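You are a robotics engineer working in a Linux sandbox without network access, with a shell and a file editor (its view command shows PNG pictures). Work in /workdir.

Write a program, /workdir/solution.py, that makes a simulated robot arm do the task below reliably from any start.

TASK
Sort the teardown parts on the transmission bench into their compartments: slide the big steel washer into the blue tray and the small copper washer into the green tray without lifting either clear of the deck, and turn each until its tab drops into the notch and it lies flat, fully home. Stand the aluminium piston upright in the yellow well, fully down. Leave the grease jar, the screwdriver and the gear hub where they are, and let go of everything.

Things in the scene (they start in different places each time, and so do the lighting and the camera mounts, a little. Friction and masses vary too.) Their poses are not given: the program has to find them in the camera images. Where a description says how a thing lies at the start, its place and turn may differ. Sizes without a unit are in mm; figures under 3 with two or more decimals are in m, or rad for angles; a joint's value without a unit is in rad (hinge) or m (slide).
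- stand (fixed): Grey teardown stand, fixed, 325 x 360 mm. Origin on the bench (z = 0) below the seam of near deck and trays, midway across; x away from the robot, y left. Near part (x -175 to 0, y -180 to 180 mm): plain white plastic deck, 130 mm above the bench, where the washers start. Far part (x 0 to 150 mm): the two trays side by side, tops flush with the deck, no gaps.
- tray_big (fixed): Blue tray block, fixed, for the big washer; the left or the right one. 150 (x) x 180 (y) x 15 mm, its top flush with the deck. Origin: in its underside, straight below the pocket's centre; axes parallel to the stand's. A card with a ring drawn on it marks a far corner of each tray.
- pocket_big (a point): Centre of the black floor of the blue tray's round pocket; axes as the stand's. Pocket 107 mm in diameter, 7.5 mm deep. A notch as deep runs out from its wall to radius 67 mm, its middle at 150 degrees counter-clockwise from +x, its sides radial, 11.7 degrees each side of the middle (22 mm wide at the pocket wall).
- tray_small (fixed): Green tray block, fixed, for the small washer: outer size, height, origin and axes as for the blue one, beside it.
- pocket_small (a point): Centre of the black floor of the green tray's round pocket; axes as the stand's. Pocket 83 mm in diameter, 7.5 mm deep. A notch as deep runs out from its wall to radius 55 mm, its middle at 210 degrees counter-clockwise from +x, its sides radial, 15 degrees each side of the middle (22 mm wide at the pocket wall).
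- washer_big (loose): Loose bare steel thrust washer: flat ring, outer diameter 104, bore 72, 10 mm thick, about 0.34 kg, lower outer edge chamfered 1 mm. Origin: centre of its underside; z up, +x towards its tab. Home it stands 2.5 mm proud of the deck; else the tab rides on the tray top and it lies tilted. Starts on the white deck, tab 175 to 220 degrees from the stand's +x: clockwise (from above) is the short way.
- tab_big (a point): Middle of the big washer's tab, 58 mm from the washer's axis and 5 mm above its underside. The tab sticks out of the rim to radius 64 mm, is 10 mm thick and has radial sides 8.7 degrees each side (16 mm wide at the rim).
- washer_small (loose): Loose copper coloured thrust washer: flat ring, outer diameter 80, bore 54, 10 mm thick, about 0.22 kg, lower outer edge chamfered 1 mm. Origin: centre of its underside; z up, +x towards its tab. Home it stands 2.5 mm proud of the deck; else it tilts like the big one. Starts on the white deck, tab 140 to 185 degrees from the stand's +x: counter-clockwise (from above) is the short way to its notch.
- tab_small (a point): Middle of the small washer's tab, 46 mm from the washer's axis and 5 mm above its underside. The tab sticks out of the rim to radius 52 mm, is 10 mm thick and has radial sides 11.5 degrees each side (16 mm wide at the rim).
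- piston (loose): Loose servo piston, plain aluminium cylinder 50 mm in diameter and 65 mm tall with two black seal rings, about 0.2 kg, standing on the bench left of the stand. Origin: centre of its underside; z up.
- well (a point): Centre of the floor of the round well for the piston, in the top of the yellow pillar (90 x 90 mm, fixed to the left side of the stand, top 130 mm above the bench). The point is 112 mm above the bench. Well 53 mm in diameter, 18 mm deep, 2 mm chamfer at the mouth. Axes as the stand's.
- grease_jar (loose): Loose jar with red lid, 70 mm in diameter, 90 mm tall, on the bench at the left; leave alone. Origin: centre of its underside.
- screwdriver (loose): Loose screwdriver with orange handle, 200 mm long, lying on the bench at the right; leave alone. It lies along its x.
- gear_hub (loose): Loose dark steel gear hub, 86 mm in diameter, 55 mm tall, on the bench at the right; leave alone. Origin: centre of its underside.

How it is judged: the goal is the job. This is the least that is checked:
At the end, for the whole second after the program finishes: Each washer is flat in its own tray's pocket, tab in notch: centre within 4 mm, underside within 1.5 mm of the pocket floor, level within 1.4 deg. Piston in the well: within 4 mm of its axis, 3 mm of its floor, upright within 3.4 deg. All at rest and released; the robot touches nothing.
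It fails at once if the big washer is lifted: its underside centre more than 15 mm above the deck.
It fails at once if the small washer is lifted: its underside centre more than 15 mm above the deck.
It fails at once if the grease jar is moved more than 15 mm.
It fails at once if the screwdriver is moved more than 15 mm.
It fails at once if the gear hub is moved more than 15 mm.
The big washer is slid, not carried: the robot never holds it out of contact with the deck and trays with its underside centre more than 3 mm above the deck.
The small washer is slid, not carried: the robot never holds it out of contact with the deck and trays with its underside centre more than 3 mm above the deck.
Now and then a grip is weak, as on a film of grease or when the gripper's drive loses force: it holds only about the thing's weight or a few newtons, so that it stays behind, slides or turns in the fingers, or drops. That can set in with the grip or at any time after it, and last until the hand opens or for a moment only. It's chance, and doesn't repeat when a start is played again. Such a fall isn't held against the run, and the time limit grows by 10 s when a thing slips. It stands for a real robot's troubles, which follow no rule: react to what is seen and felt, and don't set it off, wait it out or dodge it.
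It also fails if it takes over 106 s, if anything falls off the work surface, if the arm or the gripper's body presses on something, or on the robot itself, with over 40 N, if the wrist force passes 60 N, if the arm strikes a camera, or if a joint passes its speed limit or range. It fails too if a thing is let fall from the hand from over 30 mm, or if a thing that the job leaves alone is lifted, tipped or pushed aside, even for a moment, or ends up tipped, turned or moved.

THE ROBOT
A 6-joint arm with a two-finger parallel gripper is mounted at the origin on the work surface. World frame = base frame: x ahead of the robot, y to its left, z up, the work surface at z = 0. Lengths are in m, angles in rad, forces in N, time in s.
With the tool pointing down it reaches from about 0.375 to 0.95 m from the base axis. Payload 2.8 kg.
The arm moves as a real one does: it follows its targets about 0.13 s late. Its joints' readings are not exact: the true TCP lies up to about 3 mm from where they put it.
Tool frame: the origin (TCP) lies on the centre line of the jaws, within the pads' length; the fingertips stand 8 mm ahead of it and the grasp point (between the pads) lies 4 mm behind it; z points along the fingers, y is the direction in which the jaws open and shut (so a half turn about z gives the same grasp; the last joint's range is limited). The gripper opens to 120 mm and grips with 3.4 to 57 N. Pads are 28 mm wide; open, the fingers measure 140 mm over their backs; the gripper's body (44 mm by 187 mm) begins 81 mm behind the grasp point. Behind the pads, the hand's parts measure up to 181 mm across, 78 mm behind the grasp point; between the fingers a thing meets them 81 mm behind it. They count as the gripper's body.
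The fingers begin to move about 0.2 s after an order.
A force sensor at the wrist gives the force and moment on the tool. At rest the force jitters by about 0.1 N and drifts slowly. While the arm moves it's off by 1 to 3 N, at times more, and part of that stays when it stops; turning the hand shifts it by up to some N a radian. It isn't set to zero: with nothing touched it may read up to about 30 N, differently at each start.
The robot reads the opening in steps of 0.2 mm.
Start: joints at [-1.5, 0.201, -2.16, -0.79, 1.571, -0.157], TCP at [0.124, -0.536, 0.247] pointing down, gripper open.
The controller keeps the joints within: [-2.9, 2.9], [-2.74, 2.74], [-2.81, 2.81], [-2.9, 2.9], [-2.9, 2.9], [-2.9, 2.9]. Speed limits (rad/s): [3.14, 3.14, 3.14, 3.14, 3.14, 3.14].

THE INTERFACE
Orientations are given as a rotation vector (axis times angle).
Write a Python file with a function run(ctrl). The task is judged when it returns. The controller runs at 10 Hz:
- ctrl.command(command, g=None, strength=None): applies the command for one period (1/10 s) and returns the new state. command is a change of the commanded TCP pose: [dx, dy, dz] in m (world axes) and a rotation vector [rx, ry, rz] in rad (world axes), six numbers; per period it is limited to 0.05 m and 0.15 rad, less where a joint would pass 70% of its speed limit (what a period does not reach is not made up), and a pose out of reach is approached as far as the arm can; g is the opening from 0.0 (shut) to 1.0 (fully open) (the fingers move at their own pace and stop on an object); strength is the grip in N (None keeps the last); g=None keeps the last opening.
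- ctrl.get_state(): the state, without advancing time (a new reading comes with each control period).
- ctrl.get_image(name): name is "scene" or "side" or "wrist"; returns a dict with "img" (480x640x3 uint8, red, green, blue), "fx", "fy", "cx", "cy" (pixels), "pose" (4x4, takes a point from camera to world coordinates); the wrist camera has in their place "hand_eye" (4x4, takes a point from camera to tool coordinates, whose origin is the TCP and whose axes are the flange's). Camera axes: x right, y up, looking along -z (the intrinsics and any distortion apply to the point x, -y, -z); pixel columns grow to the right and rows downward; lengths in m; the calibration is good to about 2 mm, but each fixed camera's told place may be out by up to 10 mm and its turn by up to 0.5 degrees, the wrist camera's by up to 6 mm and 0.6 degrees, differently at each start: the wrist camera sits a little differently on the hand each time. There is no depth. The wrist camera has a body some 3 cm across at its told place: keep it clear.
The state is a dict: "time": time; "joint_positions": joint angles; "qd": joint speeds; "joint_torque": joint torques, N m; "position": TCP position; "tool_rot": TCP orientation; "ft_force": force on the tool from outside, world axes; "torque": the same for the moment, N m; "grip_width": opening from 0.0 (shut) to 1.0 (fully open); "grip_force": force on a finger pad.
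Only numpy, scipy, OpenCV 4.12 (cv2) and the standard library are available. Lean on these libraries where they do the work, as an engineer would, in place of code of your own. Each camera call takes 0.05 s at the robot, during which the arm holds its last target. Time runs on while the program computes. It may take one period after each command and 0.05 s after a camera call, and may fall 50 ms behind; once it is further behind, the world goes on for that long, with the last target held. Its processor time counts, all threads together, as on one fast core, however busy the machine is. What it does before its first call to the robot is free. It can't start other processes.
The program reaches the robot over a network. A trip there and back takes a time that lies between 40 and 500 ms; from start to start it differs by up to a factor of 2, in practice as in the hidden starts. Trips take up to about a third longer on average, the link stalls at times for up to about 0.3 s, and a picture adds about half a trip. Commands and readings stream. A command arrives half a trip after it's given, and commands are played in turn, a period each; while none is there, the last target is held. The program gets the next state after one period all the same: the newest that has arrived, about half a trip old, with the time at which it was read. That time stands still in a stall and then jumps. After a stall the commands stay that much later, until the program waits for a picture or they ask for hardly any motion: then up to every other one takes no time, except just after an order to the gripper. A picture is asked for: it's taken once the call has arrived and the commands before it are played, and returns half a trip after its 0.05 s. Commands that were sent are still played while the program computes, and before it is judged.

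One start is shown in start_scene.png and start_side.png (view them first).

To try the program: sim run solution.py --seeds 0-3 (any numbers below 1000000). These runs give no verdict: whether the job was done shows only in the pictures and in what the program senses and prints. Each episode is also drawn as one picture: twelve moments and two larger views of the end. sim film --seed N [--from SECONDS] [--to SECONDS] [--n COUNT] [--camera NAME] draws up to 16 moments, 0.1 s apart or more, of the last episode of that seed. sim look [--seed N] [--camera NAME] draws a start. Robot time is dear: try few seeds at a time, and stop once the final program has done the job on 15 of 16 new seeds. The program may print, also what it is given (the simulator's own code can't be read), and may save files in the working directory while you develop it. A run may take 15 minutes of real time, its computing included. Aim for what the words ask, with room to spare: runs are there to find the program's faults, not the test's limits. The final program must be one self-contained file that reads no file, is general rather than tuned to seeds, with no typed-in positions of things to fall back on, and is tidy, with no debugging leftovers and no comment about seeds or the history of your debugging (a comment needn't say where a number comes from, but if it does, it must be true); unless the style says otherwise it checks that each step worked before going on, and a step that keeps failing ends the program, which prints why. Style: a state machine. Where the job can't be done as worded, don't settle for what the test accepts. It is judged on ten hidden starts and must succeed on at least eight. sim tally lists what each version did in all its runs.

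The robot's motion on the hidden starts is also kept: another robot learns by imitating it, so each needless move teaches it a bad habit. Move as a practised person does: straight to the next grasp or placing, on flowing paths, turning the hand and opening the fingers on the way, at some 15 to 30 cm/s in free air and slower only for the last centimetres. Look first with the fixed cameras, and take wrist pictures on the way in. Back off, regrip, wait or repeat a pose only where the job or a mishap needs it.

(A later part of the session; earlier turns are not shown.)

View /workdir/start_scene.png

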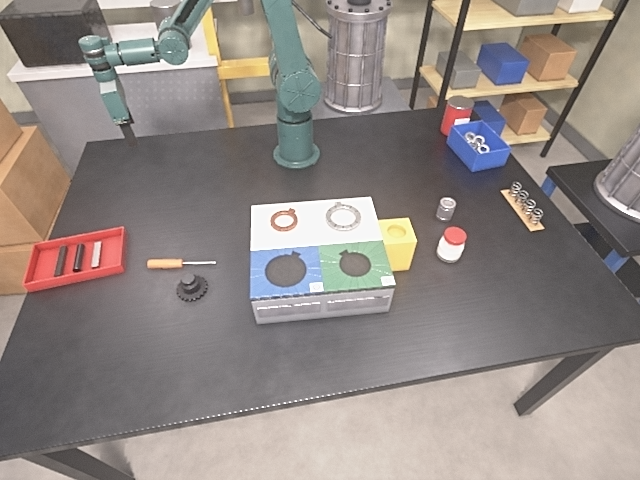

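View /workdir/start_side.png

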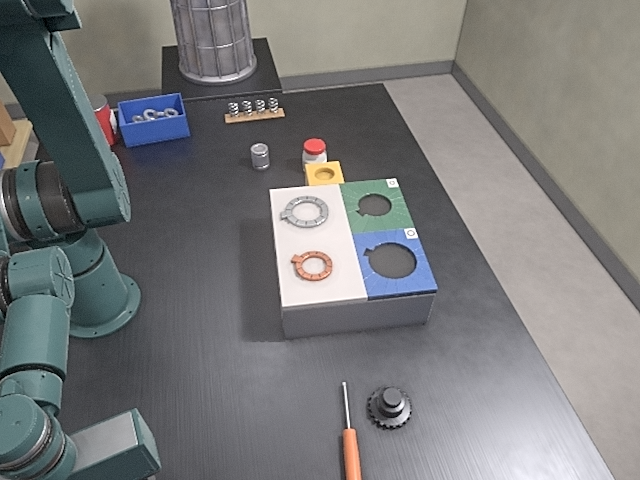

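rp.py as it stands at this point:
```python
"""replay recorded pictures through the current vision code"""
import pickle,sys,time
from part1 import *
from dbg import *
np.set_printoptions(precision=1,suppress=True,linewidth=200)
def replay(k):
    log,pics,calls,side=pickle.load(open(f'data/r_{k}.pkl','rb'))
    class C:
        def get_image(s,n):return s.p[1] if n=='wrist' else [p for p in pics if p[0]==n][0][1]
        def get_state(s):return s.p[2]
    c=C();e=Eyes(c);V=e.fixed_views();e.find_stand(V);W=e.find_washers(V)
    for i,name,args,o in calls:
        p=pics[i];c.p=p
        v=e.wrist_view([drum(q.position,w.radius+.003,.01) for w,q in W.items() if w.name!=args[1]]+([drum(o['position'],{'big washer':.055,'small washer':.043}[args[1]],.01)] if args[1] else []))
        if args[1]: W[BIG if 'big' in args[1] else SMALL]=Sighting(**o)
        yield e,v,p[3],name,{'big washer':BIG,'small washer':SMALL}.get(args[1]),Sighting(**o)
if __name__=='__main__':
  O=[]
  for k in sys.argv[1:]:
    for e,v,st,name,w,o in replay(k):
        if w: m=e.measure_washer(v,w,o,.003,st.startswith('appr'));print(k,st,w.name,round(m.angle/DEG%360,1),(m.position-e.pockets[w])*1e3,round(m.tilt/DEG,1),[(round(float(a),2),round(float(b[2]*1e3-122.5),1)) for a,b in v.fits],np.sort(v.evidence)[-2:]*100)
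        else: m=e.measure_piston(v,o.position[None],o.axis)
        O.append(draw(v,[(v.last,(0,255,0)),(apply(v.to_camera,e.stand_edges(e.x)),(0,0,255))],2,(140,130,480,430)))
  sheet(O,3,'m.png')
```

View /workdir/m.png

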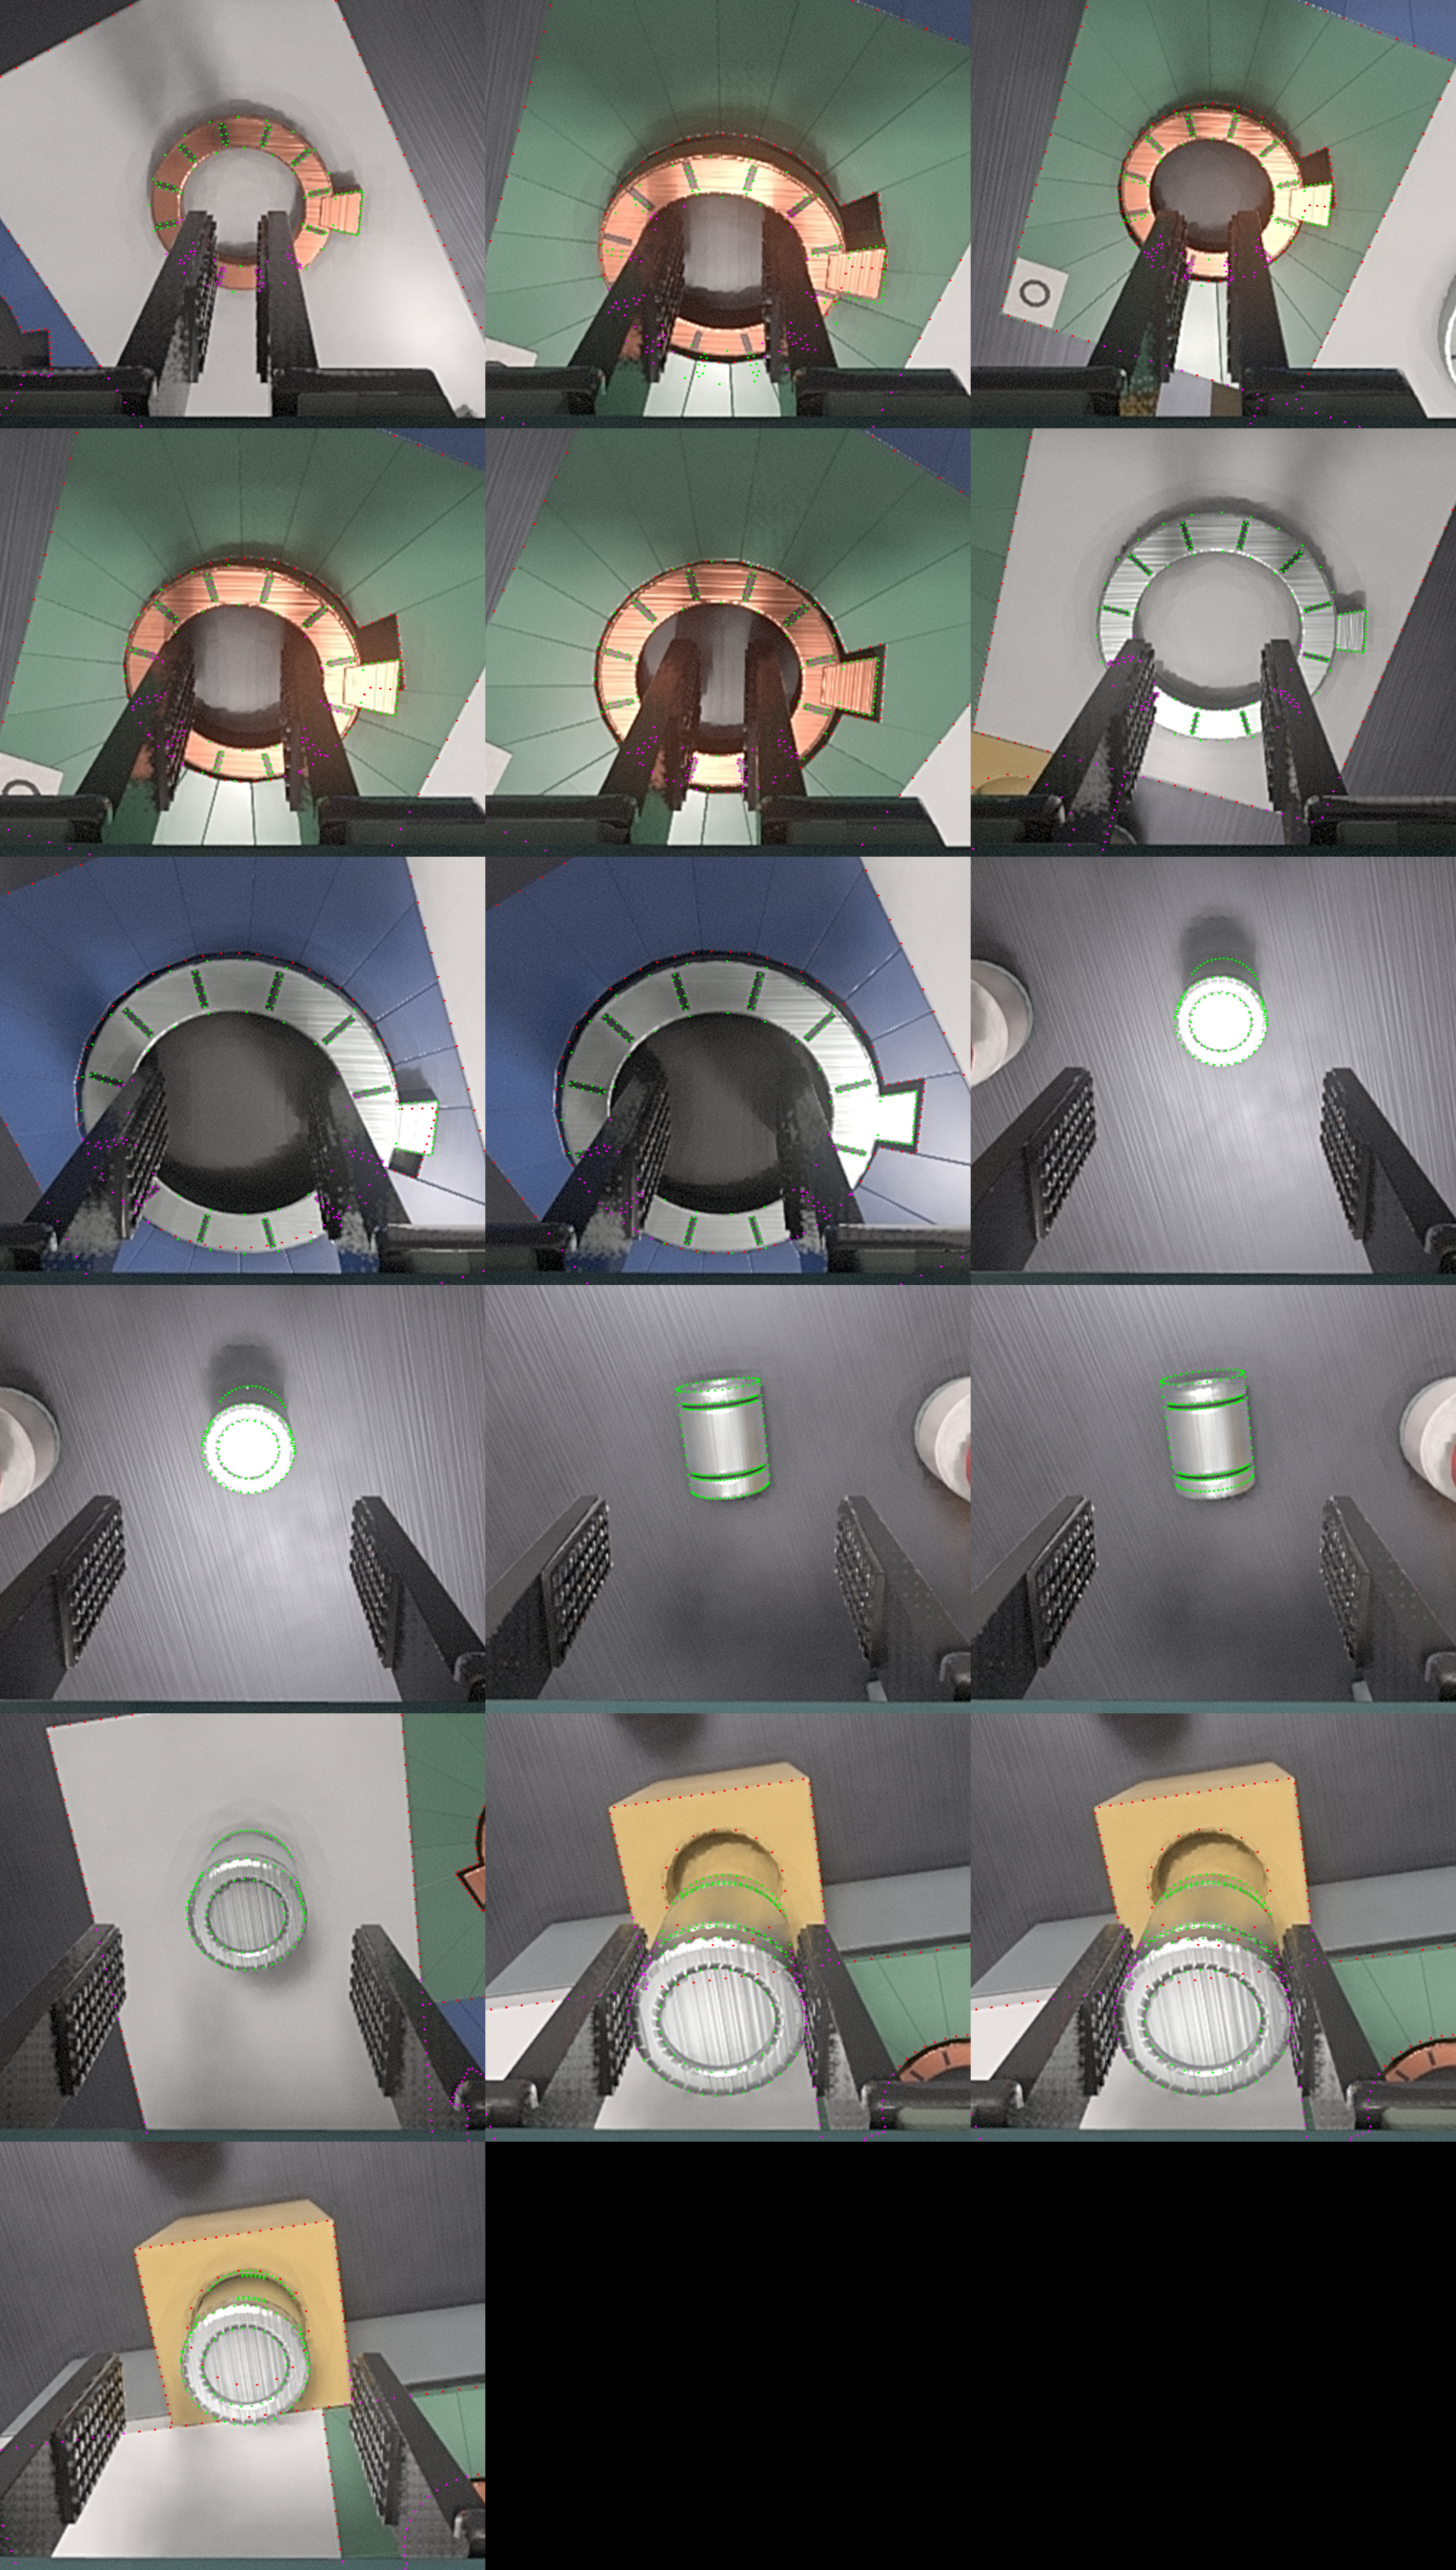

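```bash
cd /workdir && cat > t8.py <<'E'
import sys
from rp import *
def top_outline(step): return np.concatenate([arc(PISTON_RADIUS-PISTON_ROUNDING/2,step),arc(DISH_RADIUS,step)])
O=[]
for k in sys.argv[1:]:
    log,pics,calls,side=pickle.load(open(f'data/r_{k}.pkl','rb'))
    for i,p in enumerate(pics):
        if p[0]!='wrist' or p[3]!='sight_well':continue
        v=View(p[1],None,None);_,x,v.to_camera,v.hidden=p[4]
        S=transform(x[:3],x[3:6]);tool=np.linalg.inv(S)@transform(p[2]['position'],p[2]['tool_rot']);tcp=tool[:3,3]
        ex=tcp+(PISTON_HEIGHT/2-.006)*UP
        out=[]
        for name,face in(('rim',arc(.0245,.003)),('both',top_outline(.003))):
          for zs,ts in((.3*MM,.1*DEG),(5*MM,.1*DEG),(5*MM,5*DEG)):
            c=around(ex,3*MM,MM);c=c[scan([v],lambda _:face+c[:,None,None],1.).argmax()]
            s=np.r_[c,0,0,0];X,_=fit(v,lambda x:apply(v.to_camera@transform(x[:3],x[3:]),face),s,np.diag(np.square([.01,.01,zs,ts,ts,ts])),s,range(6),(4,3,2,2))
            T=transform(X[:3],X[3:]);sc=scan([v],lambda _:apply(T,top_outline(.003))[None])[0]
            out.append(f"{(X[:3]-ex)@tool[:3,:3]*1e3} {np.degrees(T[:3,2]@tool[:3,0]):4.1f} {sc:.2f}")
            if name=='rim' and zs<MM: O.append(draw(v,[(apply(v.to_camera@T,top_outline(.003)),(0,255,0))],3,(220,260,380,420)))
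        o=[c[3] for c in calls if c[0]==i][0]
        print(k,i,'old',(o['position']+.0325*UP-ex)@tool[:3,:3]*1e3,'|',' | '.join(out))
sheet(O,5,'m.png')
E
python3 t8.py 72441 89601 37 74810 12597 44163 74142 21980 18720 15294 53740 8140 22673 41722 34609
```

```text
72441 9 old [1.9 0.2 0.6] | [3.1 0.4 0. ] -0.1 0.60 | [1.6 0.2 1.9] -0.1 0.67 | [2.  0.1 1.1] -0.8 0.70 | [ 3.1  0.3 -0. ] -0.1 0.61 | [2.2 0.3 1.1] -0.1 0.63 | [ 3.  -0.1 -0.6] -1.9 0.78
72441 10 old [ 5.4  0.8 -6.5] | [-0.  -0.8 -0. ] -0.0 0.48 | [ 1.6 -0.5 -2.1] -0.0 0.47 | [ 0.3 -0.9  0.2]  2.0 0.48 | [ 1.3  0.1 -0. ] -0.0 0.53 | [ 1.5  0.1 -0.3] -0.0 0.52 | [ 1.8  0.  -0.6]  0.0 0.52
72441 11 old [-1.3  0.2 -7.1] | [ 1.3  1.  -0.2] -9.6 0.36 | [ 1.4  1.1 -0.6] -9.6 0.34 | [0.9 0.9 0.3] -9.1 0.36 | [-0.1  3.8  0. ] -9.6 0.32 | [ 0.7  3.7 -0.9] -9.6 0.32 | [ 0.7  3.6 -0.9] -9.1 0.34
89601 9 old [ 3.5 -0.7 23.2] | [ 0.8 -2.2 -0. ] -0.1 0.14 | [ 1.2 -2.  -1.1] -0.1 0.15 | [ 1.1 -2.  -0.8]  0.4 0.16 | [ 1.6 -0.8  0. ] -0.1 0.20 | [ 1.4 -0.8  0.4] -0.1 0.21 | [ 1.7 -0.8 -0. ] -1.3 0.21
37 9 old [ 2.2 -0.  -2.2] | [ 1.3 -0.2 -0. ] -0.1 0.71 | [ 1.3 -0.2 -0.1] -0.1 0.71 | [ 1.7 -0.3 -0.7] -0.6 0.71 | [ 1.2 -0.2  0. ] -0.1 0.72 | [ 1.1 -0.2  0.2] -0.1 0.73 | [ 3.1 -0.6 -2.7] -1.0 0.73
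74810 9 old [-0.3  0.2  0.2] | [0.6 0.2 0. ] -0.1 0.65 | [0.  0.2 0.9] -0.1 0.68 | [0.1 0.2 0.7] -0.3 0.68 | [0.5 0.3 0.1] -0.1 0.66 | [0.  0.2 0.8] -0.1 0.68 | [0.1 0.3 0.7] -0.4 0.68
12597 9 old [0.3 0.1 0. ] | [ 0.8 -0.1  0. ] -0.1 0.59 | [ 0.5 -0.1  0.4] -0.1 0.60 | [ 0.6 -0.2 -0. ] -0.9 0.60 | [ 0.8 -0.   0. ] -0.1 0.59 | [ 0.6 -0.1  0.3] -0.1 0.60 | [ 0.7 -0.1 -0. ] -0.7 0.60
44163 9 old [ 0.9  0.5 -0.3] | [1.4 0.4 0. ]  0.0 0.59 | [0.5 0.4 1.3]  0.0 0.60 | [0.7 0.4 0.8] -0.4 0.60 | [1.3 0.3 0. ]  0.0 0.59 | [0.7 0.2 0.9]  0.0 0.61 | [1.  0.2 0.3] -0.7 0.60
74142 9 old [ 0.8  0.2 -0. ] | [ 1.  0. -0.] -0.1 0.54 | [ 1.6  0.1 -0.7] -0.1 0.53 | [ 1.4 -0.3 -0.8] -1.0 0.58 | [ 1.  -0.1 -0. ] -0.1 0.54 | [ 1.  -0.1  0. ] -0.1 0.55 | [ 0.7 -0.2  0.3] -0.3 0.57
21980 9 old [0.9 0.  0.3] | [1.7 0.3 0.1]  0.0 0.56 | [1.  0.4 1.3]  0.0 0.55 | [1.4 0.6 0.2] -1.3 0.53 | [1.7 0.3 0.1]  0.0 0.56 | [0.9 0.2 1.3]  0.0 0.58 | [1.  0.1 0.9] -0.8 0.58
18720 9 old [-0.7  0.7 -0.4] | [-0.8  0.1  0. ] -0.0 0.51 | [-1.   0.1  0.2] -0.0 0.52 | [-0.4  0.2 -1. ] -1.3 0.51 | [-0.9  0.4  0. ] -0.0 0.53 | [-1.2  0.3  0.5] -0.0 0.54 | [-0.8  0.4 -0.4] -1.2 0.55
15294 10 old [ 2.1 -0.   0. ] | [3.2 0.1 0. ] -0.0 0.55 | [ 1.3 -0.   2.4] -0.0 0.62 | [ 1.7 -0.1  1.6] -1.1 0.63 | [ 2.8 -0.5  0. ] -0.0 0.63 | [ 1.7 -0.2  1.8] -0.0 0.63 | [ 3.1 -0.4 -0.7] -1.9 0.70
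53740 13 old [ 0.6 -0.1 -0.3] | [ 0.7 -0.1  0. ] -0.1 0.64 | [ 0.6 -0.1  0.2] -0.1 0.65 | [ 1.   0.  -0.4] -0.7 0.65 | [ 0.7 -0.2 -0. ] -0.1 0.65 | [ 0.7 -0.2 -0. ] -0.1 0.65 | [ 1.3  0.  -1.2] -1.5 0.66
53740 14 old [ 0.3  1.1 -1.3] | [ 0.6 -0.1  0. ]  0.0 0.65 | [ 0.4 -0.1  0.3]  0.0 0.66 | [ 1.1 -0.1 -0.9] -1.1 0.66 | [ 0.5 -0.2  0. ] -0.0 0.66 | [ 0.3 -0.2  0.3]  0.0 0.66 | [ 1.2  0.  -1.4] -1.7 0.66
8140 11 old [-9.6 -0.2  8.4] | [-0.8 -4.7 -0.9] 42.6 0.24 | [-1.  -4.7 -0.5] 42.6 0.24 | [-0.9 -4.7 -0.5] 42.5 0.24 | [ 0.2 -0.8  0.2] 42.6 0.24 | [ 0.3 -0.8  0.2] 42.6 0.24 | [ 0.3 -0.9  0.1] 42.7 0.24
8140 12 old [ 2.2  7.7 28.1] | [2.6 0.7 0.8] 17.3 0.51 | [1.9 0.5 3.5] 17.3 0.64 | [1.9 0.5 3.6] 17.4 0.64 | [3.6 0.2 1.1] 17.3 0.55 | [1.8 0.6 3.8] 17.3 0.64 | [1.8 0.6 3.9] 18.0 0.65
22673 13 old [0.2 0.2 0.1] | [1.  0.2 0. ] -0.1 0.42 | [0.5 0.1 0.7] -0.1 0.43 | [0.8 0.4 0.2] -0.3 0.46 | [1.  0.2 0. ] -0.1 0.43 | [0.7 0.2 0.5] -0.1 0.43 | [0.8 0.5 0.4] -0.2 0.48
22673 20 old [-2.1 -0.1  0.1] | [-1.4  0.1  0. ] -0.1 0.48 | [-2.   0.1  0.9] -0.1 0.47 | [-2.  -0.1  0.8] -0.4 0.46 | [-1.3  0.4  0. ] -0.1 0.52 | [-1.6  0.3  0.4] -0.1 0.51 | [-1.5  0.5  0.5]  0.3 0.53
22673 22 old [-2.5 -0.  -0. ] | [-1.9  0.2  0. ] -0.1 0.44 | [-2.6  0.   1.1] -0.1 0.43 | [-2.5 -0.1  0.8] -0.5 0.43 | [-1.8  0.4  0. ] -0.1 0.54 | [-2.4  0.3  1. ] -0.1 0.51 | [-1.8  0.6  0.2]  0.2 0.56
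22673 23 old [-2.9 -1.  -0.6] | [-1.9  0.2  0.1] -0.1 0.45 | [-2.6  0.1  0.9] -0.1 0.45 | [-2.3  0.2  0.5] -0.6 0.45 | [-1.8  0.5  0.1] -0.1 0.55 | [-2.2  0.4  0.8] -0.1 0.54 | [-0.9  1.1 -1.3] -0.9 0.61
22673 25 old [-0.3  0.5 -0.4] | [-0.5  0.1  0. ] -0.0 0.44 | [-0.6  0.1  0.2] -0.0 0.44 | [-0.6  0.   0.2] -0.1 0.44 | [-0.4  0.2  0. ] -0.0 0.44 | [-0.6  0.2  0.3] -0.0 0.45 | [-0.5  0.4  0.5]  0.7 0.49
41722 20 old [-1.5 -0.2 -0.3] | [-1.1 -0.1  0. ] -0.1 0.53 | [-1.8 -0.2  1. ] -0.1 0.66 | [-1.5 -0.2  0.3] -1.0 0.66 | [-1.3 -0.4  0.1] -0.1 0.59 | [-2.4 -0.2  1.6] -0.1 0.72 | [-0.4 -0.5 -1.5] -1.9 0.62
34609 14 old [-0.7  0.3  0. ] | [0.  0.6 0.1] -1.3 0.66 | [-0.9  0.3  1.4] -1.3 0.72 | [-0.5  0.3  0.5] -2.2 0.75 | [-0.4  0.1  0. ] -1.3 0.74 | [-1.1  0.3  1.6] -1.3 0.75 | [ 0.1  0.2 -0.8] -3.4 0.77
```

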